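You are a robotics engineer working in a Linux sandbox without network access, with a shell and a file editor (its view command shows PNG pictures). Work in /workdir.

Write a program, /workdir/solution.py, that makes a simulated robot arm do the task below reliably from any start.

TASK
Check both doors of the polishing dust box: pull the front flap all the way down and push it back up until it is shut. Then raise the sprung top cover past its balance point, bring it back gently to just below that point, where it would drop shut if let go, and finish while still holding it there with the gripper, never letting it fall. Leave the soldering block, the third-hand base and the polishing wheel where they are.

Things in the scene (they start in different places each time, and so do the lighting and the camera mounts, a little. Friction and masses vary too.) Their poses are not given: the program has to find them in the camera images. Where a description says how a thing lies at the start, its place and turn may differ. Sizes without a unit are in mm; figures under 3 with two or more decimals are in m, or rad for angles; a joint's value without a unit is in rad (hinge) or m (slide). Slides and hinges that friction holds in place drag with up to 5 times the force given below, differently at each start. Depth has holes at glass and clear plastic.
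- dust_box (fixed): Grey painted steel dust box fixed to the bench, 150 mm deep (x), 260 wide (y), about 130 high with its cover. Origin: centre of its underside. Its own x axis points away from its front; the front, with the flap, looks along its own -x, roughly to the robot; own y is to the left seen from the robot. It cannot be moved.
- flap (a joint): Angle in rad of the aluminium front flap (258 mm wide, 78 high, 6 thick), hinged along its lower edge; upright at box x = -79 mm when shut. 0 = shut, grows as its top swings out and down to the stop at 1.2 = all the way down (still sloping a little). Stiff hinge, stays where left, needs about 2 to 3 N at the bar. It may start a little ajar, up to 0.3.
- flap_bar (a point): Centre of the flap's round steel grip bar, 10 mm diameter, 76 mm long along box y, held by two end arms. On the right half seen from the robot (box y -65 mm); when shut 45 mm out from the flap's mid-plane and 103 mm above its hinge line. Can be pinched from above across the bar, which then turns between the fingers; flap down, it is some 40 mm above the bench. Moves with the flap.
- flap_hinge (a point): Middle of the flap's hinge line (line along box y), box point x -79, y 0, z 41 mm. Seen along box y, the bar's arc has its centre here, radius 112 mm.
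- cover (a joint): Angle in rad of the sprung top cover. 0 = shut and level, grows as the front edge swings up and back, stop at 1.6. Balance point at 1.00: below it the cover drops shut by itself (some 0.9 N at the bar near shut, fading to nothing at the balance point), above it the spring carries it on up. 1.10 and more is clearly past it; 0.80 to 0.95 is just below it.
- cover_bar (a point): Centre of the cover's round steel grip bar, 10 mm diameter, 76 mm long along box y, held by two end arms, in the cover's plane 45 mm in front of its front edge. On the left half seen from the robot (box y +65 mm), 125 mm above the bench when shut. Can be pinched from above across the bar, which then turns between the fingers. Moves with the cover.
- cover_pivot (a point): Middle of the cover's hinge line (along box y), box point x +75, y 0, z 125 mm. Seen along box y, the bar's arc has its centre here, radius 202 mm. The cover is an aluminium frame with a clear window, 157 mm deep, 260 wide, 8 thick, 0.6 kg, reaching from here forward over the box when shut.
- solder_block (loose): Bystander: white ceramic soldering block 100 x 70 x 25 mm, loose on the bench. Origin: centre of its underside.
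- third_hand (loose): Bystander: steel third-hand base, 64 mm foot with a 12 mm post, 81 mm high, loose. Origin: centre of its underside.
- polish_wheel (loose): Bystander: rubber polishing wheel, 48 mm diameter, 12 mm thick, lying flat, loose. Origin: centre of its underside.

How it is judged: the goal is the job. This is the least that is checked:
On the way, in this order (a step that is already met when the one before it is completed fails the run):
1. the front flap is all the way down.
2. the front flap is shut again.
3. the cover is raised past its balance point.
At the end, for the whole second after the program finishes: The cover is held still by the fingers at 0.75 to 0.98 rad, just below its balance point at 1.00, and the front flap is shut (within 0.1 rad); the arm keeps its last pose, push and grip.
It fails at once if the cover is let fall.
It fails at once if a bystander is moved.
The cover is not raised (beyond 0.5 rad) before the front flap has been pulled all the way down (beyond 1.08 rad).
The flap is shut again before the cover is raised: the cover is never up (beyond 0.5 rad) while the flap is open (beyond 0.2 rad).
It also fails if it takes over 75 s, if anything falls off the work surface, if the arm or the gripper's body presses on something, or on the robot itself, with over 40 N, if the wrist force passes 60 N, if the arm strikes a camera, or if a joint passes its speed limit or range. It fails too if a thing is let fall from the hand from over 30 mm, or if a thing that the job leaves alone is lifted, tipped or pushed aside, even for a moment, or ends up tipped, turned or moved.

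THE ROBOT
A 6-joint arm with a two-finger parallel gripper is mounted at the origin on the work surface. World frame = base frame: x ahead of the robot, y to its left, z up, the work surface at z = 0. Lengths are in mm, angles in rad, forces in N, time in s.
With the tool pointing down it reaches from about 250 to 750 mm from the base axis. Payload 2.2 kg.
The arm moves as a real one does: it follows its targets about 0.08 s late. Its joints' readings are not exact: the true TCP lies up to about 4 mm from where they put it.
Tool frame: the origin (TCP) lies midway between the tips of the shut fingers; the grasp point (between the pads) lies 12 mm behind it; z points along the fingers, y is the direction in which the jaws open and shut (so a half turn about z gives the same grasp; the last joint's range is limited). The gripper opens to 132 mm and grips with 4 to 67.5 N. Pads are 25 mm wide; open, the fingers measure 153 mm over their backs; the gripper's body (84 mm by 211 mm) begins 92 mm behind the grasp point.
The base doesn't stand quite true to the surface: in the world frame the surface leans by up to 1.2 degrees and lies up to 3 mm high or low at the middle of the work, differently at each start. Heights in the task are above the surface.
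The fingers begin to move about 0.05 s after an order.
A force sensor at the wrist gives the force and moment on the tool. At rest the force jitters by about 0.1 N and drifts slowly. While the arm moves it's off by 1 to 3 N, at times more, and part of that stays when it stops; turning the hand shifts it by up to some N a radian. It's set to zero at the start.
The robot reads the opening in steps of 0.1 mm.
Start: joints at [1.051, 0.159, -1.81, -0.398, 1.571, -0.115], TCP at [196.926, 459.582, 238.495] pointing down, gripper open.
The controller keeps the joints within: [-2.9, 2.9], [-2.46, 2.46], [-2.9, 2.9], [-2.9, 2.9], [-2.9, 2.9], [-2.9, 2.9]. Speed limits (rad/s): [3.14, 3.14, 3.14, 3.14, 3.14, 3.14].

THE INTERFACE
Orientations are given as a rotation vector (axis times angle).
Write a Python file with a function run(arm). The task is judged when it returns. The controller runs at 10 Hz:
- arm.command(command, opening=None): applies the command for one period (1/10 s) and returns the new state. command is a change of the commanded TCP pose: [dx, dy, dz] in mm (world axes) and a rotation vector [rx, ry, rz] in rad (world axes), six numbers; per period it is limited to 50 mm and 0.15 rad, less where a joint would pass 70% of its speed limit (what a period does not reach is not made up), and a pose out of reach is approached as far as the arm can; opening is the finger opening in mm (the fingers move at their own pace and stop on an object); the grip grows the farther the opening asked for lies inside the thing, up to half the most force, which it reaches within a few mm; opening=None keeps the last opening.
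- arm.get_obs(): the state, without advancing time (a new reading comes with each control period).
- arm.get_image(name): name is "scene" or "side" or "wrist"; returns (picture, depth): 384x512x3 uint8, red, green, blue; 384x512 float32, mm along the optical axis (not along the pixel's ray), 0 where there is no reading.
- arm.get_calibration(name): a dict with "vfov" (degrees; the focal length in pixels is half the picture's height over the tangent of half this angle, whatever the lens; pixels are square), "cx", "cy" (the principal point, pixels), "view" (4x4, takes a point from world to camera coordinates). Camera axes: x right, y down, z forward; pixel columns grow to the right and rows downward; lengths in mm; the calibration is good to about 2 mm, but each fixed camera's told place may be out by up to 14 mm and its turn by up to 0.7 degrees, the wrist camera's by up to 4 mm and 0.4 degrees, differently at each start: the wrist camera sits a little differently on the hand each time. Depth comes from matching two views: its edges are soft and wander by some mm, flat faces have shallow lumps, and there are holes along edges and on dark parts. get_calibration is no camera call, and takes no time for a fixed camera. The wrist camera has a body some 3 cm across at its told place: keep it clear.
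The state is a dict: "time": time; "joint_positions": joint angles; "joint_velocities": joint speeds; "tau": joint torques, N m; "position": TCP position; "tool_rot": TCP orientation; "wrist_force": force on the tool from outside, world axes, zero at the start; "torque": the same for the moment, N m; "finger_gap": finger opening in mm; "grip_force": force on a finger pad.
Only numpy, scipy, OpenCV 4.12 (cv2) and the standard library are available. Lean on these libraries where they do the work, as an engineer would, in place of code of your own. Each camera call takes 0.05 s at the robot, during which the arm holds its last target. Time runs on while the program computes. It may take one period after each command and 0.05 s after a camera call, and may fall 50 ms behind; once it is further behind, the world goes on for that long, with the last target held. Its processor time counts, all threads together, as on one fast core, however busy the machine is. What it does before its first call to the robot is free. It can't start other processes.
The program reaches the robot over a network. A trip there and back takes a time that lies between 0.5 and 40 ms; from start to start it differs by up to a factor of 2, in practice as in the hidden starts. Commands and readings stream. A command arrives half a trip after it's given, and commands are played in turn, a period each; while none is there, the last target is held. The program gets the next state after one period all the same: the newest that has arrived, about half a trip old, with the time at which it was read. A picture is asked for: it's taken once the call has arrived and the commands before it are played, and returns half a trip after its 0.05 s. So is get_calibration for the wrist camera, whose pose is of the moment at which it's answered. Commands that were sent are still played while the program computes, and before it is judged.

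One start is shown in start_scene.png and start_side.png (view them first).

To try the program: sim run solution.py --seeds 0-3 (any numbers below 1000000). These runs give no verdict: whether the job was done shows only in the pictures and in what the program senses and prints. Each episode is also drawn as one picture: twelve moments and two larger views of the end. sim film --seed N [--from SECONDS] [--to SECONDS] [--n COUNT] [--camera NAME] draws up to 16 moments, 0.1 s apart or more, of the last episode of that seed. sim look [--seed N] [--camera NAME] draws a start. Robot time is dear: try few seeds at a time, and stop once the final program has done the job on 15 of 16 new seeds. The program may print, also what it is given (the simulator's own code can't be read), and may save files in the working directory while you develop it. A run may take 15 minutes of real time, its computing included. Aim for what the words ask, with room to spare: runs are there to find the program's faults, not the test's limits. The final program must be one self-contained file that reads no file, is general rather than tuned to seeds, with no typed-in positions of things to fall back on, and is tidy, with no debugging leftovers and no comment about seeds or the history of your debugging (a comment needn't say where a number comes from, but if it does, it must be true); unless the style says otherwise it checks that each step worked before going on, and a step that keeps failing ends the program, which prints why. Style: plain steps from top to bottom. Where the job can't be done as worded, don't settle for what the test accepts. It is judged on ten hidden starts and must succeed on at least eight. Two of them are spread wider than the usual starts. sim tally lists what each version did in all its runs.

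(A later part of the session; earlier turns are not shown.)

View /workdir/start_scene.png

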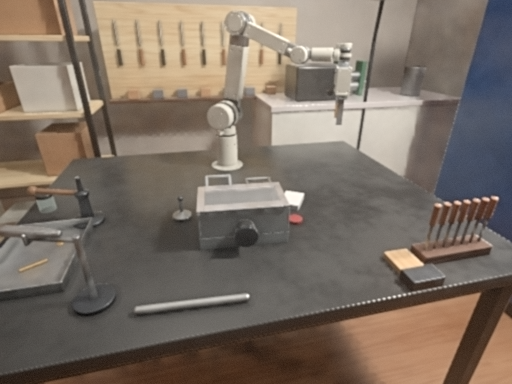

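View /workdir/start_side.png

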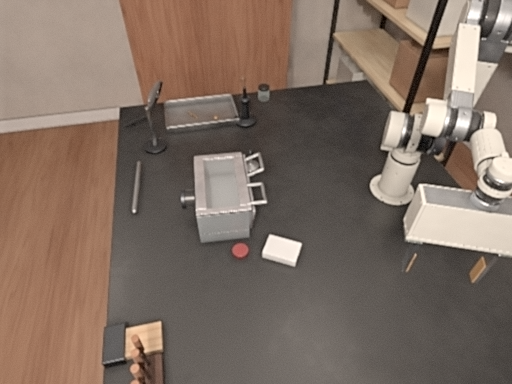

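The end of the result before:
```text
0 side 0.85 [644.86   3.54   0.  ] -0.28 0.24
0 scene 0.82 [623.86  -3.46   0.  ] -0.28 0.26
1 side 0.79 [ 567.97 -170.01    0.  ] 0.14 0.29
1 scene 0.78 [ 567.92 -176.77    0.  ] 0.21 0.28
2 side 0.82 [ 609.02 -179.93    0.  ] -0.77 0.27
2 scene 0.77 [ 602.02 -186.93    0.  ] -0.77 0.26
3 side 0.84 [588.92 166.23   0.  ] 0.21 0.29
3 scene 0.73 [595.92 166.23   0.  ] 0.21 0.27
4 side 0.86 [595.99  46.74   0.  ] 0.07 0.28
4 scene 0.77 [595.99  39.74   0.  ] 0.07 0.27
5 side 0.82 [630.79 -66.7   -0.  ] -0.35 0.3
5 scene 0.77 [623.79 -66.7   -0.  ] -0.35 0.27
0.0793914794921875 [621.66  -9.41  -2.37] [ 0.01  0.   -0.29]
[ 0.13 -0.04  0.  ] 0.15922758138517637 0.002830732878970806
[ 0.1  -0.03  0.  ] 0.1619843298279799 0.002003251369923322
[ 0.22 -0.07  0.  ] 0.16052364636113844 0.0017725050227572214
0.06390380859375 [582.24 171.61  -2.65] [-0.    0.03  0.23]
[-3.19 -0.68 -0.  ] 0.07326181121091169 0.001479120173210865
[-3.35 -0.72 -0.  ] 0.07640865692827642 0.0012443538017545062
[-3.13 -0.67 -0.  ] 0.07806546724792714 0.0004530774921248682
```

```bash
cd /workdir; cat > dev/tail.py <<'E'

_run=run; _lead=lead; _th=take_hold
import pickle as _p
LOG=[]; SN=[]
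class _A:
    def __init__(s,a): s.a=a; s.tag=''
    def command(s,c,o=None):
        st=s.a.command(c,o); LOG.append(dict(st,tag=s.tag,op=o,cmd=np.array(c))); return st
    def __getattr__(s,n): return getattr(s.a,n)
def lead(hand,door,angle):
    hand.arm.tag=door.name
    try: return _lead(hand,door,angle)
    finally:
        t=door.tangent(angle); r=(door.bar(angle)-door.hinge)/np.linalg.norm(door.lever)
        LOG[-1].update(a=angle,act=hand.door_angle(door),ft=hand.force@t,fr=hand.force@r,fy=hand.force[1],give=hand.give.copy(),err=hand.position-hand.box.from_world(hand.target)); hand.arm.tag=''
        SN[:]=[hand]
def take_hold(hand,door,angle):
    r=_th(hand,door,angle); print('hold',r,hand.give.round(2),hand.force.round(1),hand.state['finger_gap'],hand.state['grip_force'],round(hand.state['time'],1)); return r
def run(arm):
    try: _run(_A(arm))
    finally:
        o=SN[0].box.origin if SN else np.zeros(3)
        name='/workdir/dev/log_%d_%d.pkl'%(o[0],o[1]); print(name, SN[0].box.turn.as_rotvec().round(3) if SN else '')
        _p.dump(LOG,open(name,'wb'))
E
cat > dev/show.py <<'E'
import pickle,sys,numpy as np
np.set_printoptions(precision=1,suppress=True,linewidth=170)
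L=pickle.load(open(sys.argv[1],'rb')); k=int(sys.argv[2]) if len(sys.argv)>2 else 1
for l in L[::k]:
    if 'a' in l: print('%5.1f %-5s a %.3f act %.3f ft %5.1f fr %5.1f fy %5.1f'%(l['time'],l['tag'],l['a'],l['act'],l['ft'],l['fr'],l['fy']),l['give'],l['err'],'%.1f %.0f'%(l['finger_gap'],l['grip_force']))
    elif l['finger_gap']<30: print('%5.1f'%l['time'],l['op'],l['wrist_force'],'%.1f %.0f'%(l['finger_gap'],l['grip_force']))
Q=np.array([l['joint_positions'] for l in L]); print(Q.min(0),Q.max(0))
E
cat solution.py dev/tail.py > dev/t.py; sim run dev/t.py --seeds 1-2
```

```text
seed 1: ran (30.73 s, 0.07 s of it while the program computed)
  peaks (forces smoothed over 0.04 s; joint_speed as a share of its limit): {'wrist_N': 41.1, 'joint_speed': 0.33}
  printed:
    flap: seen at 0.08 rad
    hold True [1.8  0.   0.27] [-1.8  1.3  5.5] 9.476 33.74743580818176 8.8
    flap: drag 7.8 N, stop felt at 1.23 rad
    flap: drag 10.5 N, stop felt at -0.02 rad
    flap: seen at -0.01 rad
    cover: seen at 0.02 rad
    stopped: the arm cannot reach the place it needs
    /workdir/dev/log_581_171.pkl [-0.002  0.026  0.23 ]
seed 2: ran (43.48 s, 0.07 s of it while the program computed)
  peaks (forces smoothed over 0.04 s; joint_speed as a share of its limit): {'wrist_N': 40.02, 'joint_speed': 0.33}
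  printed:
    flap: seen at 0.18 rad
    hold True [2.22 0.   0.34] [-8.5 -2.4 11. ] 9.476 33.75002861022949 9.6
    flap: drag 9.7 N, stop felt at 1.24 rad
    flap: drag 11.5 N, stop felt at -0.01 rad
    flap: seen at -0.00 rad
    cover: seen at 0.02 rad
    hold True [0. 0. 0.] [ 0.9 -0.1 -0.1] 9.476 33.74863922595978 32.3
    cover: held at 1.20 rad
    cover: held at 0.89 rad
    done: the flap is shut and the cover is held just below its balance point
    /workdir/dev/log_621_-9.pkl [ 0.013  0.003 -0.295]
seed 1 drawn, picture: /workdir/pics/film_11_1.png
seed 2 drawn, picture: /workdir/pics/film_11_2.png
2 run
```

```bash
cd /workdir; python dev/show.py dev/log_621_-9.pkl; python - <<'E'
import pickle,numpy as np
np.set_printoptions(precision=2,suppress=True,linewidth=170)
L=pickle.load(open('dev/log_581_171.pkl','rb'))
for l in L[-50:]: print('%.1f'%l['time'],l['position'],l['cmd'][:3],l['wrist_force'],l['finger_gap'])
E
```

View /workdir/pics/film_11_2.png

```text
  8.3 18.555555555555557 [-0.  -0.1 -0.1] 21.5 0
  8.4 17.11111111111111 [-0.  -0.2 -0.2] 18.5 0
  8.5 15.666666666666668 [-0.  -0.2 -0.2] 16.9 0
  8.6 14.222222222222221 [-0.  -0.3 -0.2] 15.3 0
  8.7 12.777777777777779 [-0.3 -0.3 -0.1] 13.9 0
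  8.8 11.333333333333334 [-0.1 -0.2  0. ] 12.5 0
  8.9 9.88888888888889 [ 15.   -2.9 -10.4] 11.1 6
  9.0 8.444444444444445 [ 16.   -3.7 -12. ] 9.8 9
  9.1 7.0 [ 15.3  -3.7 -11.2] 9.5 34
  9.2 0.0 [11.1 -3.1 -4.6] 9.5 34
  9.3 0.0 [ 8.7 -2.9 -1.3] 9.5 34
  9.4 0.0 [ 3.  -1.5  2.1] 9.5 34
  9.5 0.0 [-6.7 -0.4  9. ] 9.5 34
  9.6 0.0 [-9.  -0.2 11. ] 9.5 34
  9.7 flap  a 0.184 act 0.177 ft   0.8 fr  13.9 fy  -2.4 [ 1.9 -0.1  0.8] [-1.1  1.2 -0.6] 9.5 34
  9.8 flap  a 0.191 act 0.177 ft   0.6 fr  14.0 fy  -2.4 [ 1.6 -0.2  1.2] [-0.2  1.3 -0.5] 9.5 34
  9.9 flap  a 0.202 act 0.177 ft   0.6 fr  13.9 fy  -2.3 [ 1.3 -0.3  1.6] [ 1.2  1.4 -0.2] 9.5 34
 10.0 flap  a 0.218 act 0.177 ft  -4.7 fr  10.5 fy  -1.4 [ 1.  -0.4  2. ] [2.9 1.4 0.4] 9.5 34
 10.1 flap  a 0.238 act 0.179 ft  -7.6 fr  -4.8 fy   0.6 [ 0.8 -0.4  2.3] [4.7 1.5 1.4] 9.5 34
 10.2 flap  a 0.262 act 0.198 ft  -7.1 fr -18.1 fy   5.1 [ 0.9 -0.4  2.2] [4.9 1.5 2. ] 9.5 34
 10.3 flap  a 0.290 act 0.217 ft  -6.1 fr -37.5 fy   5.4 [ 1.4 -0.2  1.7] [5.  1.3 3.4] 9.5 34
 10.4 flap  a 0.321 act 0.233 ft  -7.4 fr -16.9 fy   1.9 [2.3 0.  0.6] [5.4 1.1 5.7] 9.5 34
 10.5 flap  a 0.356 act 0.240 ft -10.8 fr  19.2 fy  -2.5 [2.8 0.1 0.1] [7.4 1.  8.1] 9.5 34
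 10.6 flap  a 0.393 act 0.261 ft -12.8 fr  29.4 fy  -3.8 [ 2.3 -0.   0.6] [9.1 1.1 8.9] 9.5 34
 10.7 flap  a 0.433 act 0.303 ft -11.8 fr  10.6 fy   0.3 [ 1.4 -0.2  1.4] [9.4 1.2 8.4] 9.5 34
 10.8 flap  a 0.475 act 0.342 ft -10.6 fr  -0.6 fy   0.4 [ 1.2 -0.1  1.6] [9.4 1.2 8.9] 9.5 34
 10.9 flap  a 0.518 act 0.384 ft -11.1 fr   0.4 fy  -0.0 [ 1.2 -0.1  1.6] [9.  1.2 9.4] 9.5 34
 11.0 flap  a 0.563 act 0.432 ft -11.1 fr   4.9 fy  -0.6 [ 1.2 -0.1  1.6] [8.5 1.2 9.4] 9.5 34
 11.1 flap  a 0.608 act 0.484 ft -10.8 fr   7.8 fy  -0.8 [ 1.  -0.2  1.7] [7.8 1.2 9.1] 9.5 34
 11.2 flap  a 0.654 act 0.534 ft -11.2 fr   7.0 fy  -1.1 [ 0.8 -0.2  1.8] [7.4 1.3 8.8] 9.5 34
 11.3 flap  a 0.699 act 0.581 ft -10.7 fr   6.0 fy  -0.5 [ 0.6 -0.2  1.9] [7.1 1.3 8.8] 9.5 34
 11.4 flap  a 0.743 act 0.628 ft -10.2 fr   4.6 fy  -1.7 [ 0.5 -0.2  1.9] [6.8 1.3 8.8] 9.5 34
 11.5 flap  a 0.787 act 0.676 ft  -9.9 fr   3.9 fy  -1.2 [ 0.3 -0.3  2. ] [6.3 1.3 8.6] 9.5 34
 11.6 flap  a 0.829 act 0.722 ft  -9.7 fr   3.2 fy  -0.1 [ 0.2 -0.3  2. ] [5.9 1.4 8.3] 9.5 34
 11.7 flap  a 0.868 act 0.767 ft  -9.6 fr   3.6 fy  -0.6 [ 0.2 -0.3  2. ] [5.3 1.4 8. ] 9.5 34
 11.8 flap  a 0.906 act 0.810 ft -10.8 fr   3.6 fy  -0.6 [ 0.1 -0.3  2.1] [4.9 1.4 7.6] 9.5 34
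 11.9 flap  a 0.940 act 0.850 ft -10.1 fr   3.2 fy  -0.9 [-0.  -0.4  2.1] [4.5 1.4 7.1] 9.5 34
 12.0 flap  a 0.972 act 0.887 ft -10.5 fr   3.3 fy  -0.5 [-0.1 -0.4  2.1] [4.1 1.4 6.6] 9.5 34
 12.1 flap  a 1.000 act 0.921 ft  -9.5 fr   3.0 fy  -0.1 [-0.2 -0.4  2.1] [3.8 1.5 6. ] 9.5 34
 12.2 flap  a 1.024 act 0.951 ft  -9.9 fr   2.2 fy  -0.3 [-0.2 -0.4  2.1] [3.6 1.5 5.5] 9.5 34
 12.3 flap  a 1.044 act 0.977 ft  -9.5 fr   2.2 fy  -0.5 [-0.3 -0.4  2.1] [3.3 1.5 4.9] 9.5 34
 12.4 flap  a 1.059 act 0.999 ft  -9.8 fr   2.4 fy  -0.0 [-0.3 -0.4  2.1] [3.1 1.5 4.3] 9.5 34
 12.5 flap  a 1.071 act 1.016 ft  -9.3 fr   1.9 fy  -0.7 [-0.4 -0.4  2.1] [3.  1.5 3.7] 9.5 34
 12.6 flap  a 1.078 act 1.028 ft  -9.1 fr   2.1 fy  -0.5 [-0.4 -0.4  2.1] [2.9 1.5 3.1] 9.5 34
 12.7 flap  a 1.080 act 1.036 ft  -9.7 fr   2.1 fy  -0.4 [-0.4 -0.4  2.1] [2.8 1.5 2.5] 9.5 34
 12.8 flap  a 1.087 act 1.039 ft  -9.7 fr   2.4 fy  -0.1 [-0.5 -0.4  2.1] [2.9 1.5 3. ] 9.5 34
 12.9 flap  a 1.094 act 1.045 ft -10.0 fr   3.0 fy   0.1 [-0.5 -0.5  2.2] [2.9 1.5 3.1] 9.5 34
 13.0 flap  a 1.101 act 1.052 ft  -9.9 fr   1.9 fy  -0.3 [-0.6 -0.4  2.2] [2.9 1.5 3.1] 9.5 34
 13.1 flap  a 1.108 act 1.059 ft  -9.7 fr   2.0 fy   0.0 [-0.7 -0.5  2.2] [2.9 1.5 3.1] 9.5 34
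 13.2 flap  a 1.115 act 1.066 ft  -9.5 fr   1.8 fy  -0.5 [-0.7 -0.5  2.2] [2.9 1.6 3.2] 9.5 34
 13.3 flap  a 1.122 act 1.074 ft -10.0 fr   2.1 fy   0.3 [-0.7 -0.5  2.2] [2.9 1.5 3.1] 9.5 34
 13.4 flap  a 1.129 act 1.081 ft  -9.6 fr   1.8 fy   0.0 [-0.8 -0.5  2.2] [2.9 1.5 3.1] 9.5 34
 13.5 flap  a 1.136 act 1.088 ft  -9.4 fr   1.6 fy  -0.1 [-0.8 -0.5  2.2] [2.9 1.5 3.1] 9.5 34
 13.6 flap  a 1.143 act 1.095 ft  -9.4 fr   2.2 fy  -0.7 [-0.8 -0.5  2.2] [2.8 1.5 3.1] 9.5 34
 13.7 flap  a 1.150 act 1.103 ft  -9.6 fr   1.5 fy   0.0 [-0.9 -0.5  2.2] [2.8 1.5 3.1] 9.5 34
 13.8 flap  a 1.157 act 1.110 ft  -9.6 fr   1.5 fy  -0.2 [-0.9 -0.5  2.2] [2.8 1.5 3.1] 9.5 34
 13.9 flap  a 1.164 act 1.117 ft  -8.6 fr   0.9 fy   0.2 [-0.9 -0.5  2.2] [2.7 1.6 3. ] 9.5 34
 14.0 flap  a 1.171 act 1.124 ft  -9.3 fr   1.4 fy   0.2 [-0.9 -0.5  2.2] [2.7 1.6 3. ] 9.5 34
 14.1 flap  a 1.178 act 1.132 ft  -9.4 fr   1.1 fy   0.1 [-0.9 -0.5  2.2] [2.7 1.6 3. ] 9.5 34
 14.2 flap  a 1.185 act 1.139 ft  -9.8 fr   1.6 fy   0.2 [-0.9 -0.5  2.2] [2.6 1.6 2.9] 9.5 34
 14.3 flap  a 1.192 act 1.147 ft  -9.2 fr   1.6 fy   0.4 [-0.9 -0.5  2.2] [2.6 1.6 2.9] 9.5 34
 14.4 flap  a 1.199 act 1.154 ft  -9.4 fr   1.2 fy   0.1 [-1.  -0.5  2.2] [2.5 1.5 2.9] 9.5 34
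 14.5 flap  a 1.206 act 1.161 ft  -9.5 fr   1.2 fy   0.3 [-1.  -0.5  2.2] [2.5 1.6 2.9] 9.5 34
 14.6 flap  a 1.213 act 1.169 ft  -9.8 fr   1.8 fy   0.6 [-1.  -0.5  2.2] [2.4 1.6 2.8] 9.5 34
 14.7 flap  a 1.220 act 1.176 ft  -9.8 fr   1.5 fy   0.4 [-1.  -0.5  2.2] [2.4 1.5 2.8] 9.5 34
 14.8 flap  a 1.227 act 1.183 ft  -9.7 fr   2.2 fy  -0.1 [-1.  -0.4  2.2] [2.4 1.5 2.8] 9.5 34
 14.9 flap  a 1.234 act 1.191 ft  -9.2 fr   1.6 fy   0.3 [-1.1 -0.5  2.2] [2.4 1.6 2.7] 9.5 34
 15.0 flap  a 1.241 act 1.198 ft  -9.5 fr   1.8 fy  -0.0 [-1.1 -0.4  2.2] [2.4 1.5 2.7] 9.5 34
 15.1 flap  a 1.248 act 1.205 ft  -9.6 fr   2.2 fy   0.4 [-1.1 -0.4  2.1] [2.3 1.6 2.7] 9.5 34
 15.2 flap  a 1.255 act 1.212 ft  -9.4 fr   1.8 fy   0.4 [-1.2 -0.4  2.1] [2.3 1.5 2.7] 9.5 34
 15.3 flap  a 1.262 act 1.219 ft  -9.9 fr   1.5 fy   0.0 [-1.2 -0.4  2.1] [2.3 1.5 2.7] 9.5 34
 15.4 flap  a 1.269 act 1.226 ft  -9.9 fr   1.1 fy   0.1 [-1.2 -0.4  2.1] [2.3 1.5 2.8] 9.5 34
 15.5 flap  a 1.276 act 1.233 ft  -9.5 fr   0.2 fy   0.5 [-1.2 -0.4  2.1] [2.2 1.5 2.8] 9.5 34
 15.6 flap  a 1.283 act 1.237 ft -26.4 fr   9.6 fy  -0.7 [-1.2 -0.4  2.1] [2.2 1.5 3.1] 9.5 34
 15.7 flap  a 1.283 act 1.238 ft -33.6 fr  12.5 fy  -1.2 [-1.6 -0.5  2.1] [2.6 1.5 3.1] 9.5 34
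 15.8 flap  a 1.276 act 1.237 ft -28.2 fr   8.6 fy  -0.6 [-2.  -0.5  2. ] [3.2 1.6 2.4] 9.5 34
 15.9 flap  a 1.269 act 1.237 ft -25.6 fr   4.7 fy   0.3 [-2.3 -0.5  2. ] [3.5 1.6 1.7] 9.5 34
 16.0 flap  a 1.262 act 1.237 ft -24.4 fr   2.3 fy   0.7 [-2.5 -0.5  2. ] [3.8 1.6 0.9] 9.5 34
 16.1 flap  a 1.255 act 1.236 ft  -9.3 fr  -2.9 fy   2.0 [-2.5 -0.5  2. ] [3.8 1.6 0.2] 9.5 34
 16.2 flap  a 1.248 act 1.235 ft   5.1 fr -15.2 fy   4.2 [-2.5 -0.4  2. ] [ 3.8  1.5 -0.4] 9.5 34
 16.3 flap  a 1.246 act 1.231 ft   9.0 fr -19.8 fy   4.8 [-1.9 -0.3  2. ] [ 3.2  1.4 -0.2] 9.5 34
 16.4 flap  a 1.241 act 1.228 ft   9.0 fr -21.9 fy   4.8 [-1.1 -0.1  2.1] [ 2.4  1.2 -0.6] 9.5 34
 16.5 flap  a 1.232 act 1.226 ft   9.1 fr -19.7 fy   4.4 [-0.3  0.1  2.2] [ 1.6  1.  -1.5] 9.5 34
 16.6 flap  a 1.219 act 1.222 ft   8.8 fr -18.0 fy   4.0 [0.4 0.3 2.2] [ 0.9  0.9 -2.5] 9.5 34
 16.7 flap  a 1.203 act 1.214 ft   9.4 fr -16.3 fy   3.5 [1.1 0.4 2.2] [ 0.2  0.7 -3.5] 9.5 34
 16.8 flap  a 1.183 act 1.202 ft   9.9 fr -15.6 fy   2.6 [1.7 0.5 2.3] [-0.3  0.5 -4.3] 9.5 34
 16.9 flap  a 1.161 act 1.187 ft   9.9 fr -15.1 fy   1.8 [2.3 0.6 2.3] [-0.9  0.5 -5.2] 9.5 34
 17.0 flap  a 1.135 act 1.169 ft  11.7 fr -16.0 fy   1.5 [2.9 0.7 2.2] [-1.6  0.4 -6. ] 9.5 34
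 17.1 flap  a 1.106 act 1.148 ft  11.7 fr -15.1 fy   1.8 [3.5 0.8 2.2] [-2.2  0.3 -6.9] 9.5 34
 17.2 flap  a 1.075 act 1.123 ft  11.9 fr -13.8 fy   0.3 [4.1 0.8 2.2] [-3.   0.2 -7.6] 9.5 34
 17.3 flap  a 1.041 act 1.096 ft  11.1 fr -13.1 fy   0.5 [4.6 0.8 2.1] [-3.7  0.2 -8.4] 9.5 34
 17.4 flap  a 1.004 act 1.066 ft  10.9 fr -11.7 fy  -0.2 [5.1 0.9 2. ] [-4.5  0.2 -9.1] 9.5 34
 17.5 flap  a 0.966 act 1.035 ft  10.9 fr -11.2 fy  -1.7 [5.6 0.8 1.9] [-5.3  0.2 -9.7] 9.5 34
 17.6 flap  a 0.926 act 1.001 ft  11.1 fr -11.8 fy  -2.0 [6.  0.8 1.8] [ -6.    0.3 -10.3] 9.5 34
 17.7 flap  a 0.884 act 0.966 ft  10.8 fr  -9.9 fy  -3.6 [6.4 0.7 1.7] [ -7.    0.3 -11. ] 9.5 34
 17.8 flap  a 0.841 act 0.930 ft  10.4 fr  -7.8 fy  -4.9 [6.8 0.6 1.6] [ -7.9   0.5 -11.6] 9.5 34
 17.9 flap  a 0.797 act 0.893 ft  10.9 fr  -7.5 fy  -6.3 [7.  0.4 1.5] [ -8.8   0.6 -12.2] 9.5 34
 18.0 flap  a 0.752 act 0.855 ft  10.5 fr  -5.9 fy  -7.7 [7.3 0.2 1.4] [ -9.8   0.9 -12.7] 9.5 34
 18.1 flap  a 0.707 act 0.817 ft  10.4 fr  -4.7 fy  -8.8 [ 7.5 -0.1  1.3] [-10.8   1.2 -13.2] 9.5 34
 18.2 flap  a 0.661 act 0.780 ft   9.5 fr  -0.5 fy  -7.2 [ 7.7 -0.4  1.2] [-11.9   1.4 -13.8] 9.5 34
 18.3 flap  a 0.616 act 0.742 ft  11.2 fr   1.7 fy  -4.8 [ 7.7 -0.7  1.2] [-12.9   1.7 -14.4] 9.5 34
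 18.4 flap  a 0.571 act 0.705 ft  12.1 fr   5.1 fy  -5.7 [ 7.7 -0.8  1.2] [-13.9   1.8 -14.9] 9.5 34
 18.5 flap  a 0.527 act 0.668 ft  12.8 fr   9.2 fy  -4.7 [ 7.5 -1.   1.3] [-14.7   2.  -15.3] 9.5 34
 18.6 flap  a 0.484 act 0.631 ft  13.3 fr  15.1 fy  -5.1 [ 7.3 -1.2  1.5] [-15.5   2.1 -15.7] 9.5 34
 18.7 flap  a 0.442 act 0.592 ft  12.1 fr  19.3 fy  -5.6 [ 6.9 -1.4  1.8] [-15.9   2.3 -16. ] 9.5 34
 18.8 flap  a 0.402 act 0.551 ft  13.5 fr  21.5 fy  -4.4 [ 6.4 -1.6  2.3] [-16.    2.6 -16. ] 9.5 34
 18.9 flap  a 0.364 act 0.506 ft  14.2 fr  21.2 fy  -4.7 [ 5.8 -1.8  2.9] [-15.6   2.7 -15.6] 9.5 34
 19.0 flap  a 0.327 act 0.461 ft  13.7 fr  20.1 fy  -3.8 [ 5.3 -1.9  3.5] [-14.9   2.9 -14.9] 9.5 34
 19.1 flap  a 0.293 act 0.416 ft  13.6 fr  17.2 fy  -4.8 [ 4.8 -2.1  4.1] [-14.1   3.1 -14.1] 9.5 34
 19.2 flap  a 0.262 act 0.373 ft  12.3 fr  14.2 fy  -3.6 [ 4.4 -2.3  4.5] [-13.3   3.3 -13.3] 9.5 34
 19.3 flap  a 0.233 act 0.335 ft  11.5 fr  10.7 fy  -3.1 [ 4.1 -2.4  5. ] [-12.6   3.4 -12.7] 9.5 34
 19.4 flap  a 0.207 act 0.303 ft  11.6 fr   8.4 fy  -2.1 [ 3.9 -2.5  5.3] [-12.1   3.5 -12.2] 9.5 34
 19.5 flap  a 0.185 act 0.275 ft  11.5 fr   8.4 fy  -2.2 [ 3.7 -2.6  5.5] [-11.7   3.6 -11.7] 9.5 34
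 19.6 flap  a 0.165 act 0.250 ft  11.9 fr   9.2 fy  -2.4 [ 3.6 -2.7  5.7] [-11.2   3.7 -11.3] 9.5 34
 19.7 flap  a 0.149 act 0.228 ft  11.5 fr   7.9 fy  -2.3 [ 3.4 -2.7  6. ] [-10.7   3.8 -11. ] 9.5 34
 19.8 flap  a 0.136 act 0.212 ft  10.8 fr   5.7 fy  -1.3 [ 3.2 -2.8  6.2] [-10.3   3.9 -10.8] 9.5 34
 19.9 flap  a 0.127 act 0.199 ft  11.3 fr   3.7 fy  -1.0 [ 3.2 -2.9  6.4] [-10.    3.9 -10.6] 9.5 34
 20.0 flap  a 0.122 act 0.190 ft  10.5 fr   2.5 fy  -0.9 [ 3.1 -2.9  6.5] [ -9.7   3.9 -10.4] 9.5 34
 20.1 flap  a 0.120 act 0.184 ft  10.6 fr   2.1 fy  -0.6 [ 3.1 -2.9  6.5] [ -9.3   4.  -10.2] 9.5 34
 20.2 flap  a 0.113 act 0.183 ft  10.8 fr   1.9 fy  -0.5 [ 3.  -2.9  6.6] [ -9.8   4.  -10.5] 9.5 34
 20.3 flap  a 0.106 act 0.178 ft  11.1 fr   3.5 fy  -1.0 [ 3.  -2.9  6.6] [-10.    4.  -10.6] 9.5 34
 20.4 flap  a 0.099 act 0.169 ft  11.1 fr   3.1 fy  -0.6 [ 3.  -3.   6.7] [ -9.9   4.  -10.5] 9.5 34
 20.5 flap  a 0.092 act 0.161 ft  11.1 fr   3.4 fy  -0.5 [ 2.9 -3.   6.8] [ -9.8   4.  -10.5] 9.5 34
 20.6 flap  a 0.085 act 0.154 ft  11.2 fr   5.4 fy  -0.9 [ 2.9 -3.   6.9] [ -9.8   4.  -10.4] 9.5 34
 20.7 flap  a 0.078 act 0.146 ft  11.1 fr   5.1 fy  -0.5 [ 2.8 -3.   7. ] [ -9.6   4.1 -10.5] 9.5 34
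 20.8 flap  a 0.071 act 0.139 ft  10.9 fr   5.5 fy  -0.3 [ 2.7 -3.1  7.2] [ -9.6   4.1 -10.5] 9.5 34
 20.9 flap  a 0.064 act 0.133 ft  10.5 fr   0.9 fy  -0.8 [ 2.7 -3.1  7.3] [ -9.7   4.1 -10.7] 9.5 34
 21.0 flap  a 0.057 act 0.127 ft  10.4 fr   0.1 fy  -0.4 [ 2.7 -3.1  7.3] [ -9.8   4.1 -10.6] 9.5 34
 21.1 flap  a 0.050 act 0.119 ft  10.2 fr  -1.1 fy   0.2 [ 2.7 -3.1  7.3] [ -9.8   4.1 -10.5] 9.5 34
 21.2 flap  a 0.043 act 0.112 ft  10.3 fr  -2.7 fy   0.0 [ 2.7 -3.1  7.3] [ -9.9   4.1 -10.4] 9.5 34
 21.3 flap  a 0.036 act 0.105 ft   9.8 fr  -4.8 fy   0.4 [ 2.7 -3.1  7.2] [ -9.9   4.1 -10.2] 9.5 34
 21.4 flap  a 0.029 act 0.098 ft   9.5 fr  -7.8 fy   0.4 [ 2.8 -3.   7.1] [-10.1   4.1 -10. ] 9.5 34
 21.5 flap  a 0.022 act 0.090 ft   9.4 fr -11.9 fy   0.5 [ 2.9 -3.   6.9] [-10.1   4.1  -9.6] 9.5 34
 21.6 flap  a 0.015 act 0.065 ft   7.7 fr -30.2 fy   3.7 [ 3.1 -3.   6.5] [-8.7  4.1 -7.9] 9.5 34
 21.7 flap  a 0.008 act 0.050 ft   6.8 fr -40.6 fy   6.9 [ 3.5 -2.9  5.4] [-8.4  4.  -6.2] 9.5 34
 21.8 flap  a 0.001 act 0.038 ft  10.0 fr -17.4 fy   3.4 [ 4.2 -2.6  3.9] [-8.4  3.7 -4.6] 9.5 34
 21.9 flap  a -0.006 act 0.011 ft   9.3 fr  -1.9 fy   1.2 [ 4.4 -2.5  3.3] [-6.6  3.6 -3. ] 9.5 34
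 22.0 flap  a -0.013 act -0.010 ft  14.9 fr   6.5 fy   0.5 [ 4.4 -2.4  3.3] [-5.2  3.5 -2.2] 9.5 34
 22.1 flap  a -0.020 act -0.011 ft  19.2 fr  12.0 fy  -0.5 [ 4.4 -2.4  3.5] [-5.8  3.5 -2.8] 9.5 34
 22.2 flap  a -0.020 act -0.011 ft  23.0 fr  13.7 fy  -0.9 [ 4.2 -2.5  3.9] [-5.6  3.5 -3.1] 9.5 34
 22.3 flap  a -0.013 act -0.011 ft  22.4 fr  14.9 fy  -0.6 [ 4.  -2.5  4.4] [-4.7  3.6 -3.3] 9.5 34
 22.4 flap  a -0.006 act -0.011 ft  22.2 fr  15.1 fy  -0.8 [ 3.8 -2.5  4.9] [-3.7  3.6 -3.5] 9.5 34
 22.5 flap  a 0.001 act -0.011 ft  22.1 fr  15.4 fy  -0.9 [ 3.5 -2.5  5.4] [-2.8  3.6 -3.7] 9.5 34
 22.6 flap  a 0.008 act -0.011 ft  21.7 fr  13.8 fy  -0.7 [ 3.3 -2.6  5.9] [-1.9  3.7 -4. ] 9.5 34
 22.7 flap  a 0.015 act -0.010 ft  13.9 fr  -5.4 fy   1.6 [ 3.1 -2.6  6.4] [-1.   3.7 -4. ] 9.5 34
 22.8 flap  a 0.022 act -0.010 ft   6.2 fr -18.1 fy   3.5 [ 3.2 -2.5  6.2] [-0.4  3.7 -3.5] 9.5 34
 22.9 flap  a 0.029 act -0.009 ft   0.2 fr -30.7 fy   5.2 [ 3.5 -2.4  5.6] [-0.1  3.5 -2.5] 9.5 34
 23.0 34.0 [-3.8 -0.1 -4.5] 10.6 0
 23.1 34.0 [-0.1 -0.2  0.2] 28.5 0
 31.0 18.555555555555557 [-0.2 -0.1  0.1] 21.5 0
 31.1 17.11111111111111 [-0.  -0.1  0.1] 18.5 0
 31.2 15.666666666666668 [-0.  -0.2  0.3] 16.9 0
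 31.3 14.222222222222221 [-0.1 -0.2  0.2] 15.3 0
 31.4 12.777777777777779 [-0.  -0.1  0.1] 13.9 0
 31.5 11.333333333333334 [-0.1 -0.2  0.1] 12.5 0
 31.6 9.88888888888889 [-0.1 -0.1  0. ] 11.0 0
 31.7 8.444444444444445 [ 0.5 -0.2  0.1] 9.7 14
 31.8 7.0 [ 0.7 -0.3 -0.2] 9.5 34
 31.9 0.0 [ 0.7 -0.2 -0.1] 9.5 34
 32.0 0.0 [ 0.7 -0.2 -0. ] 9.5 34
 32.1 0.0 [ 0.8 -0.3  0.1] 9.5 34
 32.2 0.0 [ 0.7 -0.3 -0.1] 9.5 34
 32.3 0.0 [ 0.8 -0.4 -0. ] 9.5 34
 32.4 cover a 0.020 act 0.018 ft  -0.2 fr  -0.8 fy   0.1 [0. 0. 0.] [ 0.6 -0.5 -0.5] 9.5 34
 32.5 cover a 0.024 act 0.018 ft  -0.1 fr  -0.8 fy   0.1 [0. 0. 0.] [ 0.6 -0.5 -1.2] 9.5 34
 32.6 cover a 0.030 act 0.018 ft  -0.2 fr  -0.7 fy   0.1 [0. 0. 0.] [ 0.5 -0.5 -2.5] 9.5 34
 32.7 cover a 0.038 act 0.018 ft  -0.9 fr  -8.5 fy   3.0 [0. 0. 0.] [ 0.4 -0.5 -4.1] 9.5 34
 32.8 cover a 0.049 act 0.026 ft  -1.0 fr -10.0 fy   3.7 [ 0.3  0.1 -0. ] [ 0.1 -0.6 -4.7] 9.5 34
 32.9 cover a 0.062 act 0.035 ft  -1.6 fr  -9.8 fy   3.2 [ 0.7  0.2 -0. ] [-0.4 -0.7 -5.4] 9.5 34
 33.0 cover a 0.078 act 0.045 ft  -1.3 fr  -8.9 fy   3.6 [ 1.   0.4 -0.1] [-0.9 -0.9 -6.5] 9.5 34
 33.1 cover a 0.095 act 0.058 ft  -2.5 fr  -8.5 fy   3.0 [ 1.3  0.5 -0.1] [-1.5 -1.  -7.5] 9.5 34
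 33.2 cover a 0.115 act 0.072 ft  -2.3 fr  -7.6 fy   2.4 [ 1.6  0.6 -0.1] [-2.  -1.1 -8.4] 9.5 34
 33.3 cover a 0.136 act 0.089 ft  -2.3 fr  -6.8 fy   3.7 [ 1.9  0.7 -0.2] [-2.6 -1.2 -9.4] 9.5 34
 33.4 cover a 0.160 act 0.108 ft  -2.2 fr  -5.5 fy   2.6 [ 2.1  0.8 -0.2] [ -3.1  -1.3 -10.2] 9.5 34
 33.5 cover a 0.185 act 0.129 ft  -2.5 fr  -2.7 fy   1.8 [ 2.3  0.9 -0.2] [ -3.7  -1.5 -11.1] 9.5 34
 33.6 cover a 0.213 act 0.155 ft  -3.3 fr   2.4 fy   0.6 [ 2.4  0.9 -0.3] [ -4.1  -1.5 -11.2] 9.5 34
 33.7 cover a 0.241 act 0.185 ft  -3.7 fr   6.9 fy  -3.2 [ 2.3  1.  -0.2] [ -4.4  -1.5 -10.9] 9.5 34
 33.8 cover a 0.272 act 0.216 ft  -3.6 fr   8.5 fy  -2.8 [ 2.1  0.8 -0.2] [ -4.5  -1.4 -10.8] 9.5 34
 33.9 cover a 0.303 act 0.247 ft  -4.2 fr   7.6 fy  -3.0 [ 1.8  0.8 -0.1] [ -4.7  -1.3 -11. ] 9.5 34
 34.0 cover a 0.336 act 0.279 ft  -2.7 fr   7.9 fy  -2.2 [ 1.6  0.6 -0. ] [ -4.9  -1.2 -11.1] 9.5 34
 34.1 cover a 0.371 act 0.312 ft  -2.2 fr   8.7 fy  -2.1 [1.3 0.6 0.1] [ -5.2  -1.1 -11.2] 9.5 34
 34.2 cover a 0.406 act 0.347 ft  -3.2 fr   7.7 fy  -2.5 [1.  0.5 0.2] [ -5.4  -1.  -11.2] 9.5 34
 34.3 cover a 0.442 act 0.383 ft  -2.8 fr   9.9 fy  -2.6 [0.8 0.4 0.3] [ -5.7  -0.9 -11.2] 9.5 34
 34.4 cover a 0.478 act 0.419 ft  -3.8 fr   9.6 fy  -2.4 [0.5 0.3 0.5] [ -6.   -0.8 -11.1] 9.5 34
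 34.5 cover a 0.515 act 0.457 ft  -2.9 fr  11.0 fy  -1.6 [0.2 0.2 0.7] [ -6.1  -0.7 -10.8] 9.5 34
 34.6 cover a 0.553 act 0.495 ft  -3.8 fr   9.3 fy  -2.3 [-0.1  0.2  0.9] [ -6.2  -0.6 -10.6] 9.5 34
 34.7 cover a 0.591 act 0.535 ft  -4.2 fr  12.5 fy  -2.3 [-0.4  0.1  1. ] [ -6.3  -0.6 -10.1] 9.5 34
 34.8 cover a 0.628 act 0.574 ft  -2.6 fr   8.1 fy  -2.2 [-0.8  0.   1.3] [-6.3 -0.5 -9.8] 9.5 34
 34.9 cover a 0.666 act 0.614 ft  -3.9 fr   4.0 fy  -0.9 [-1.  -0.1  1.5] [-6.3 -0.4 -9.2] 9.5 34
 35.0 cover a 0.704 act 0.660 ft  -2.0 fr -11.3 fy   3.1 [-1.1 -0.1  1.6] [-5.7 -0.4 -7.5] 9.5 34
 35.1 cover a 0.741 act 0.710 ft  -1.3 fr -35.8 fy   9.1 [-0.8  0.   1.3] [-4.8 -0.5 -4.7] 9.5 34
 35.2 cover a 0.778 act 0.744 ft  -0.4 fr -18.6 fy   5.3 [0.2 0.4 0.3] [-6.4 -0.9 -3.9] 9.5 34
 35.3 cover a 0.813 act 0.782 ft  -2.4 fr   0.8 fy  -1.5 [ 0.7  0.6 -0.2] [-6.7 -1.  -2.6] 9.5 34
 35.4 cover a 0.849 act 0.826 ft  -2.9 fr  14.5 fy  -4.1 [ 0.7  0.6 -0.2] [-5.7 -0.8 -1.1] 9.5 34
 35.5 cover a 0.883 act 0.864 ft  -2.7 fr   9.9 fy  -2.8 [0.4 0.4 0.2] [-4.9 -0.7 -0.6] 9.5 34
 35.6 cover a 0.916 act 0.896 ft  -1.9 fr   4.5 fy  -0.9 [0.1 0.3 0.5] [-5.1 -0.6 -0.6] 9.5 34
 35.7 cover a 0.947 act 0.927 ft  -2.7 fr   8.0 fy  -2.0 [0.1 0.3 0.6] [-5.2 -0.6 -0.5] 9.5 34
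 35.8 cover a 0.978 act 0.961 ft  -1.7 fr   7.4 fy  -1.8 [-0.1  0.2  0.8] [-4.7 -0.5 -0.1] 9.5 34
 35.9 cover a 1.007 act 0.990 ft  -2.3 fr   5.0 fy  -1.4 [-0.2  0.1  1. ] [-4.6 -0.4  0.1] 9.5 34
 36.0 cover a 1.034 act 1.018 ft  -2.6 fr   8.7 fy  -1.3 [-0.3  0.1  1.2] [-4.3 -0.4  0.3] 9.5 34
 36.1 cover a 1.059 act 1.046 ft  -2.8 fr   7.1 fy  -0.7 [-0.5  0.   1.4] [-3.9 -0.3  0.6] 9.5 34
 36.2 cover a 1.083 act 1.070 ft  -1.8 fr   7.5 fy  -0.9 [-0.6  0.   1.7] [-3.6 -0.3  0.7] 9.5 34
 36.3 cover a 1.104 act 1.094 ft  -2.0 fr   7.7 fy  -1.0 [-0.7 -0.   1.9] [-3.2 -0.2  1. ] 9.5 34
 36.4 cover a 1.124 act 1.115 ft  -2.2 fr   5.7 fy  -1.5 [-0.8 -0.   2.1] [-2.9 -0.2  1. ] 9.5 34
 36.5 cover a 1.142 act 1.133 ft  -1.3 fr   8.2 fy  -0.8 [-0.9 -0.1  2.3] [-2.5 -0.1  1.1] 9.5 34
 36.6 cover a 1.157 act 1.151 ft  -1.6 fr   6.4 fy  -0.6 [-1.  -0.1  2.6] [-2.1 -0.1  1.2] 9.5 34
 36.7 cover a 1.170 act 1.165 ft  -1.8 fr   6.6 fy  -0.1 [-1.1 -0.1  2.8] [-1.7 -0.1  1.2] 9.5 34
 36.8 cover a 1.181 act 1.178 ft  -1.6 fr   5.7 fy   0.4 [-1.2 -0.1  3. ] [-1.2 -0.1  1.3] 9.5 34
 36.9 cover a 1.189 act 1.188 ft  -1.5 fr   5.6 fy   0.2 [-1.2 -0.1  3.1] [-0.8 -0.1  1.3] 9.5 34
 37.0 cover a 1.195 act 1.196 ft  -1.1 fr   6.6 fy   0.5 [-1.3 -0.1  3.3] [-0.3 -0.1  1.4] 9.5 34
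 37.1 cover a 1.199 act 1.202 ft  -1.0 fr   5.5 fy   0.6 [-1.4 -0.1  3.5] [ 0.2 -0.1  1.4] 9.5 34
 37.2 cover a 1.200 act 1.205 ft  -1.5 fr   6.8 fy   0.4 [-1.4 -0.1  3.7] [ 0.6 -0.1  1.3] 9.5 34
 37.3 cover a 1.200 act 1.206 ft  -1.1 fr   5.9 fy   0.9 [-1.5 -0.1  3.9] [ 0.9 -0.2  1.2] 9.5 34
 37.4 cover a 1.200 act 1.206 ft  -1.3 fr   5.9 fy   0.9 [-1.6 -0.1  4.1] [ 0.9 -0.2  1. ] 9.5 34
 37.5 cover a 1.200 act 1.205 ft  -1.2 fr   5.8 fy   1.4 [-1.7 -0.   4.3] [ 0.9 -0.2  0.7] 9.5 34
 37.6 cover a 1.200 act 1.205 ft  -1.0 fr   6.0 fy   1.7 [-1.7  0.   4.5] [ 0.9 -0.3  0.5] 9.5 34
 37.7 cover a 1.200 act 1.205 ft  -1.0 fr   5.6 fy   1.4 [-1.8  0.1  4.6] [ 0.9 -0.3  0.4] 9.5 34
 37.8 cover a 1.199 act 1.204 ft  -0.7 fr   5.9 fy   1.7 [-1.9  0.1  4.8] [ 1.  -0.4  0.2] 9.5 34
 37.9 cover a 1.196 act 1.204 ft  -0.9 fr   6.3 fy   1.8 [-2.   0.2  5. ] [ 1.6 -0.4  0.2] 9.5 34
 38.0 cover a 1.191 act 1.204 ft  -0.8 fr   6.3 fy   1.8 [-2.   0.2  5.2] [ 2.6 -0.5  0.3] 9.5 34
 38.1 cover a 1.185 act 1.204 ft  -0.8 fr   6.2 fy   1.9 [-2.1  0.3  5.4] [ 3.9 -0.6  0.6] 9.5 34
 38.2 cover a 1.177 act 1.201 ft  -0.5 fr  12.7 fy   2.4 [-2.2  0.4  5.6] [ 5.  -0.6  0.9] 9.5 34
 38.3 cover a 1.167 act 1.194 ft   0.1 fr  11.3 fy   4.9 [-2.4  0.5  6. ] [ 5.6 -0.7  0.6] 9.5 34
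 38.4 cover a 1.155 act 1.184 ft   0.5 fr   8.5 fy   7.6 [-2.5  0.6  6.4] [ 6.  -0.9  0.4] 9.5 34
 38.5 cover a 1.143 act 1.173 ft   0.2 fr   6.9 fy   9.4 [-2.7  0.9  6.7] [ 6.4 -1.2  0.3] 9.5 34
 38.6 cover a 1.129 act 1.161 ft   0.8 fr   5.6 fy   8.4 [-2.8  1.3  6.9] [ 6.7 -1.6  0.3] 9.5 34
 38.7 cover a 1.114 act 1.147 ft   0.8 fr   4.8 fy   6.9 [-2.9  1.6  7.1] [ 7.  -1.8  0.3] 9.5 34
 38.8 cover a 1.098 act 1.133 ft   1.4 fr   3.6 fy   6.0 [-3.   1.8  7.2] [ 7.3 -2.1  0.3] 9.5 34
 38.9 cover a 1.081 act 1.118 ft   2.4 fr   3.3 fy   5.7 [-3.   2.   7.3] [ 7.6 -2.3  0.3] 9.5 34
 39.0 cover a 1.064 act 1.101 ft   1.8 fr   2.7 fy   5.4 [-3.1  2.2  7.4] [ 7.6 -2.5  0.3] 9.5 34
 39.1 cover a 1.046 act 1.084 ft   2.0 fr   1.8 fy   5.4 [-3.1  2.4  7.5] [ 7.6 -2.7  0.2] 9.5 34
 39.2 cover a 1.029 act 1.067 ft   1.5 fr   1.5 fy   4.8 [-3.1  2.6  7.6] [ 7.6 -2.9  0.2] 9.5 34
 39.3 cover a 1.011 act 1.049 ft   2.1 fr   1.8 fy   4.4 [-3.2  2.7  7.6] [ 7.6 -3.1  0.1] 9.5 34
 39.4 cover a 0.994 act 1.029 ft   2.4 fr  -2.5 fy   4.9 [-3.2  2.9  7.7] [ 6.9 -3.3 -0.2] 9.5 34
 39.5 cover a 0.977 act 1.005 ft   1.2 fr  -6.8 fy   3.0 [-3.1  3.   7.6] [ 5.4 -3.4 -0.8] 9.5 34
 39.6 cover a 0.961 act 0.984 ft   1.3 fr  -7.1 fy   0.7 [-3.   3.1  7.4] [ 4.2 -3.5 -1.1] 9.5 34
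 39.7 cover a 0.946 act 0.969 ft   1.4 fr  -6.4 fy   0.3 [-2.9  3.1  7.2] [ 4.1 -3.6 -0.8] 9.5 34
 39.8 cover a 0.932 act 0.956 ft   1.2 fr  -7.8 fy  -0.5 [-2.7  3.2  7. ] [ 4.  -3.6 -0.5] 9.5 34
 39.9 cover a 0.920 act 0.943 ft   0.9 fr  -6.8 fy  -1.0 [-2.6  3.1  6.8] [ 3.6 -3.5 -0.3] 9.5 34
 40.0 cover a 0.908 act 0.931 ft   0.9 fr  -6.1 fy  -2.9 [-2.4  3.1  6.6] [ 3.4 -3.5 -0.1] 9.5 34
 40.1 cover a 0.898 act 0.921 ft   1.0 fr  -4.9 fy  -3.3 [-2.3  3.   6.5] [ 3.1 -3.4 -0.1] 9.5 34
 40.2 cover a 0.890 act 0.912 ft   1.6 fr  -5.6 fy  -3.7 [-2.2  2.9  6.3] [ 2.8 -3.3  0. ] 9.5 34
 40.3 cover a 0.884 act 0.904 ft   1.5 fr  -4.8 fy  -4.0 [-2.1  2.8  6.2] [ 2.5 -3.2 -0.1] 9.5 34
 40.4 cover a 0.879 act 0.898 ft   1.4 fr  -3.5 fy  -3.4 [-2.   2.6  6.1] [ 2.2 -3.  -0. ] 9.5 34
 40.5 cover a 0.876 act 0.894 ft   1.1 fr  -3.4 fy  -4.6 [-1.9  2.5  6. ] [ 1.9 -2.9 -0.1] 9.5 34
 40.6 cover a 0.875 act 0.891 ft   1.0 fr  -2.9 fy  -4.2 [-1.8  2.4  5.9] [ 1.5 -2.8 -0.3] 9.5 34
 40.7 cover a 0.875 act 0.890 ft   1.1 fr  -2.3 fy  -4.5 [-1.8  2.2  5.8] [ 1.3 -2.6 -0.3] 9.5 34
 40.8 cover a 0.875 act 0.890 ft   1.1 fr  -2.0 fy  -4.8 [-1.7  2.1  5.8] [ 1.3 -2.4 -0.3] 9.5 34
 40.9 cover a 0.875 act 0.890 ft   1.1 fr  -2.0 fy  -5.0 [-1.7  1.9  5.7] [ 1.2 -2.3 -0.3] 9.5 34
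 41.0 cover a 0.875 act 0.890 ft   1.1 fr  -1.7 fy  -4.9 [-1.6  1.8  5.7] [ 1.2 -2.2 -0.2] 9.5 34
 41.1 cover a 0.875 act 0.890 ft   1.2 fr  -1.6 fy  -4.8 [-1.6  1.6  5.6] [ 1.1 -2.  -0.2] 9.5 34
 41.2 None [ 0.5 -5.  -0.4] 9.5 34
 41.3 None [ 0.6 -5.1 -0.5] 9.5 34
 41.4 None [ 0.3 -5.2 -0.4] 9.5 34
 41.5 None [ 0.6 -5.  -0.5] 9.5 34
 41.6 None [ 0.3 -5.  -0.4] 9.5 34
 41.7 None [ 0.5 -4.9 -0.6] 9.5 34
 41.8 None [ 0.4 -5.1 -0.5] 9.5 34
 41.9 None [ 0.4 -5.  -0.6] 9.5 34
 42.0 None [ 0.6 -5.  -0.4] 9.5 34
 42.1 None [ 0.3 -5.1 -0.5] 9.5 34
[-0.2 -0.  -2.5 -1.8  1.5 -1.5] [ 1.1  0.7 -1.3 -0.3  1.6 -0.1]
24.2 [474.65  79.36 192.71] [0.14 0.04 0.1 ] [0.06 0.67 0.09] 33.99
24.3 [474.79  79.36 192.89] [0. 0. 0.] [ 0.14  0.16 -0.05] 33.99
24.4 [474.81  79.35 192.89] [0. 0. 0.] [0.13 0.55 0.01] 33.99
24.5 [475.02  79.38 193.05] [0. 0. 0.] [ 0.56  0.69 -0.2 ] 33.99
24.6 [475.23  79.38 193.24] [-0.48 -0.11  1.5 ] [ 0.3   0.54 -0.13] 34.402
24.7 [475.68  79.39 193.67] [-1.32 -0.31  4.09] [ 0.32  0.93 -0.1 ] 53.663
24.8 [474.35  79.34 194.85] [-1.81 -0.42  5.59] [ 0.51  0.65 -1.15] 80.85499999999999
24.9 [472.27  79.27 200.42] [-1.81 -0.42  5.59] [ 0.17  0.78 -0.68] 108.974
25.0 [470.6   79.23 207.52] [-1.32 -0.31  4.09] [ 0.52 -0.33  0.27] 128.647
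25.1 [469.2   79.19 212.8 ] [-0.48 -0.11  1.5 ] [0.77 0.33 0.98] 131.63400000000001
25.2 [468.41  79.16 215.03] [0. 0. 0.] [0.33 0.7  0.65] 131.943
25.3 [468.1   79.15 215.1 ] [0. 0. 0.] [0.43 0.63 0.32] 132.046
25.4 [468.08  79.23 215.1 ] [0. 0. 0.] [0.03 0.87 0.33] 132.046
25.6 [468.2   78.49 215.07] [-0.02 -0.1   0.02] [0.36 0.57 0.06] 132.046
25.8 [468.23  78.27 215.08] [-0.05 -0.28  0.06] [ 0.5   0.68 -0.01] 132.046
25.9 [468.17  77.98 215.02] [-0.07 -0.38  0.08] [0.83 0.8  0.31] 132.046
25.9 [467.98  77.56 214.78] [-0.07 -0.38  0.08] [0.51 0.81 0.41] 132.046
26.1 [467.95  77.21 214.72] [-0.05 -0.28  0.06] [0.85 0.38 0.23] 132.046
26.1 [467.89  76.92 214.62] [-0.02 -0.1   0.02] [ 0.36  0.33 -0.22] 132.046
26.2 [467.87  76.78 214.84] [0. 0. 0.] [ 0.67  0.26 -0.27] 132.046
26.4 [467.9   76.76 215.21] [0. 0. 0.] [ 0.54  0.21 -0.03] 132.046
26.4 [467.9   76.77 215.28] [0. 0. 0.] [ 0.32  0.31 -0.07] 132.046
26.7 [467.89  76.79 215.24] [-1.31  6.35 -2.11] [0.2  0.38 0.13] 131.63400000000001
26.8 [467.77  79.83 215.52] [-3.68 17.8  -5.92] [ 0.05 -1.73 -0.04] 112.373
26.9 [466.43  94.82 214.04] [-5.31 25.73 -8.55] [-1.01 -0.48  2.22] 85.181
27.0 [461.46 118.87 206.05] [-5.9  28.55 -9.49] [1.05 0.71 1.6 ] 57.062
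27.1 [455.67 147.07 196.49] [-5.31 25.73 -8.55] [-0.92  1.29  0.32] 37.388999999999996
27.2 [450.13 173.68 187.45] [-3.68 17.8  -5.92] [-0.06  2.32 -0.81] 34.402
27.3 [445.73 193.39 180.52] [-1.31  6.35 -2.11] [-0.8  2.5 -0.5] 34.092999999999996
27.4 [443.43 202.57 176.63] [0. 0. 0.] [-0.23  2.32  0.  ] 33.99
27.5 [442.96 204.4  175.24] [0. 0. 0.] [ 0.05  0.4  -0.03] 33.99
27.6 [442.38 204.32 174.25] [0. 0. 0.] [ 0.3   0.36 -0.03] 33.99
27.7 [441.98 204.46 173.51] [-0.07  0.05 -0.11] [0.27 0.25 0.27] 33.99
27.8 [441.65 204.74 172.95] [-0.18  0.14 -0.3 ] [0.04 0.31 0.57] 33.99
27.9 [441.34 205.06 172.42] [-0.24  0.19 -0.41] [0.28 0.59 0.07] 33.99
28.0 [440.97 205.37 171.84] [-0.24  0.19 -0.41] [0.4  0.67 0.09] 33.99
28.1 [440.65 205.64 171.34] [-0.18  0.14 -0.3 ] [0.58 0.54 0.25] 33.99
28.2 [440.41 205.8  170.94] [-0.07  0.05 -0.11] [0.44 0.59 0.04] 33.99
28.3 [440.32 205.87 170.78] [0. 0. 0.] [0.69 0.19 0.1 ] 33.99
28.4 [440.31 205.9  170.77] [0. 0. 0.] [0.63 0.26 0.07] 33.99
28.5 [440.34 205.91 170.82] [0. 0. 0.] [0.5  0.25 0.05] 33.99
28.6 [440.32 205.91 170.78] [ 0.07 -0.05  0.12] [0.58 0.35 0.09] 33.99
28.7 [440.31 205.9  170.76] [ 0.2  -0.15  0.33] [0.53 0.26 0.03] 33.99
28.8 [440.32 205.89 170.78] [ 0.27 -0.2   0.45] [0.59 0.36 0.05] 33.99
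28.9 [440.31 205.9  170.78] [ 0.27 -0.2   0.45] [0.59 0.38 0.05] 33.99
29.0 [440.34 205.9  170.8 ] [ 0.2  -0.15  0.33] [ 0.56  0.36 -0.05] 33.99
29.1 [440.29 205.9  170.77] [ 0.07 -0.05  0.12] [0.65 0.35 0.03] 33.99
29.2 [440.32 205.92 170.8 ] [0. 0. 0.] [ 0.61  0.38 -0.12] 33.99
29.3 [440.34 205.91 170.81] [0. 0. 0.] [ 0.47  0.26 -0.02] 33.99
29.4 [440.32 205.88 170.78] [0. 0. 0.] [0.74 0.44 0.15] 33.99
```

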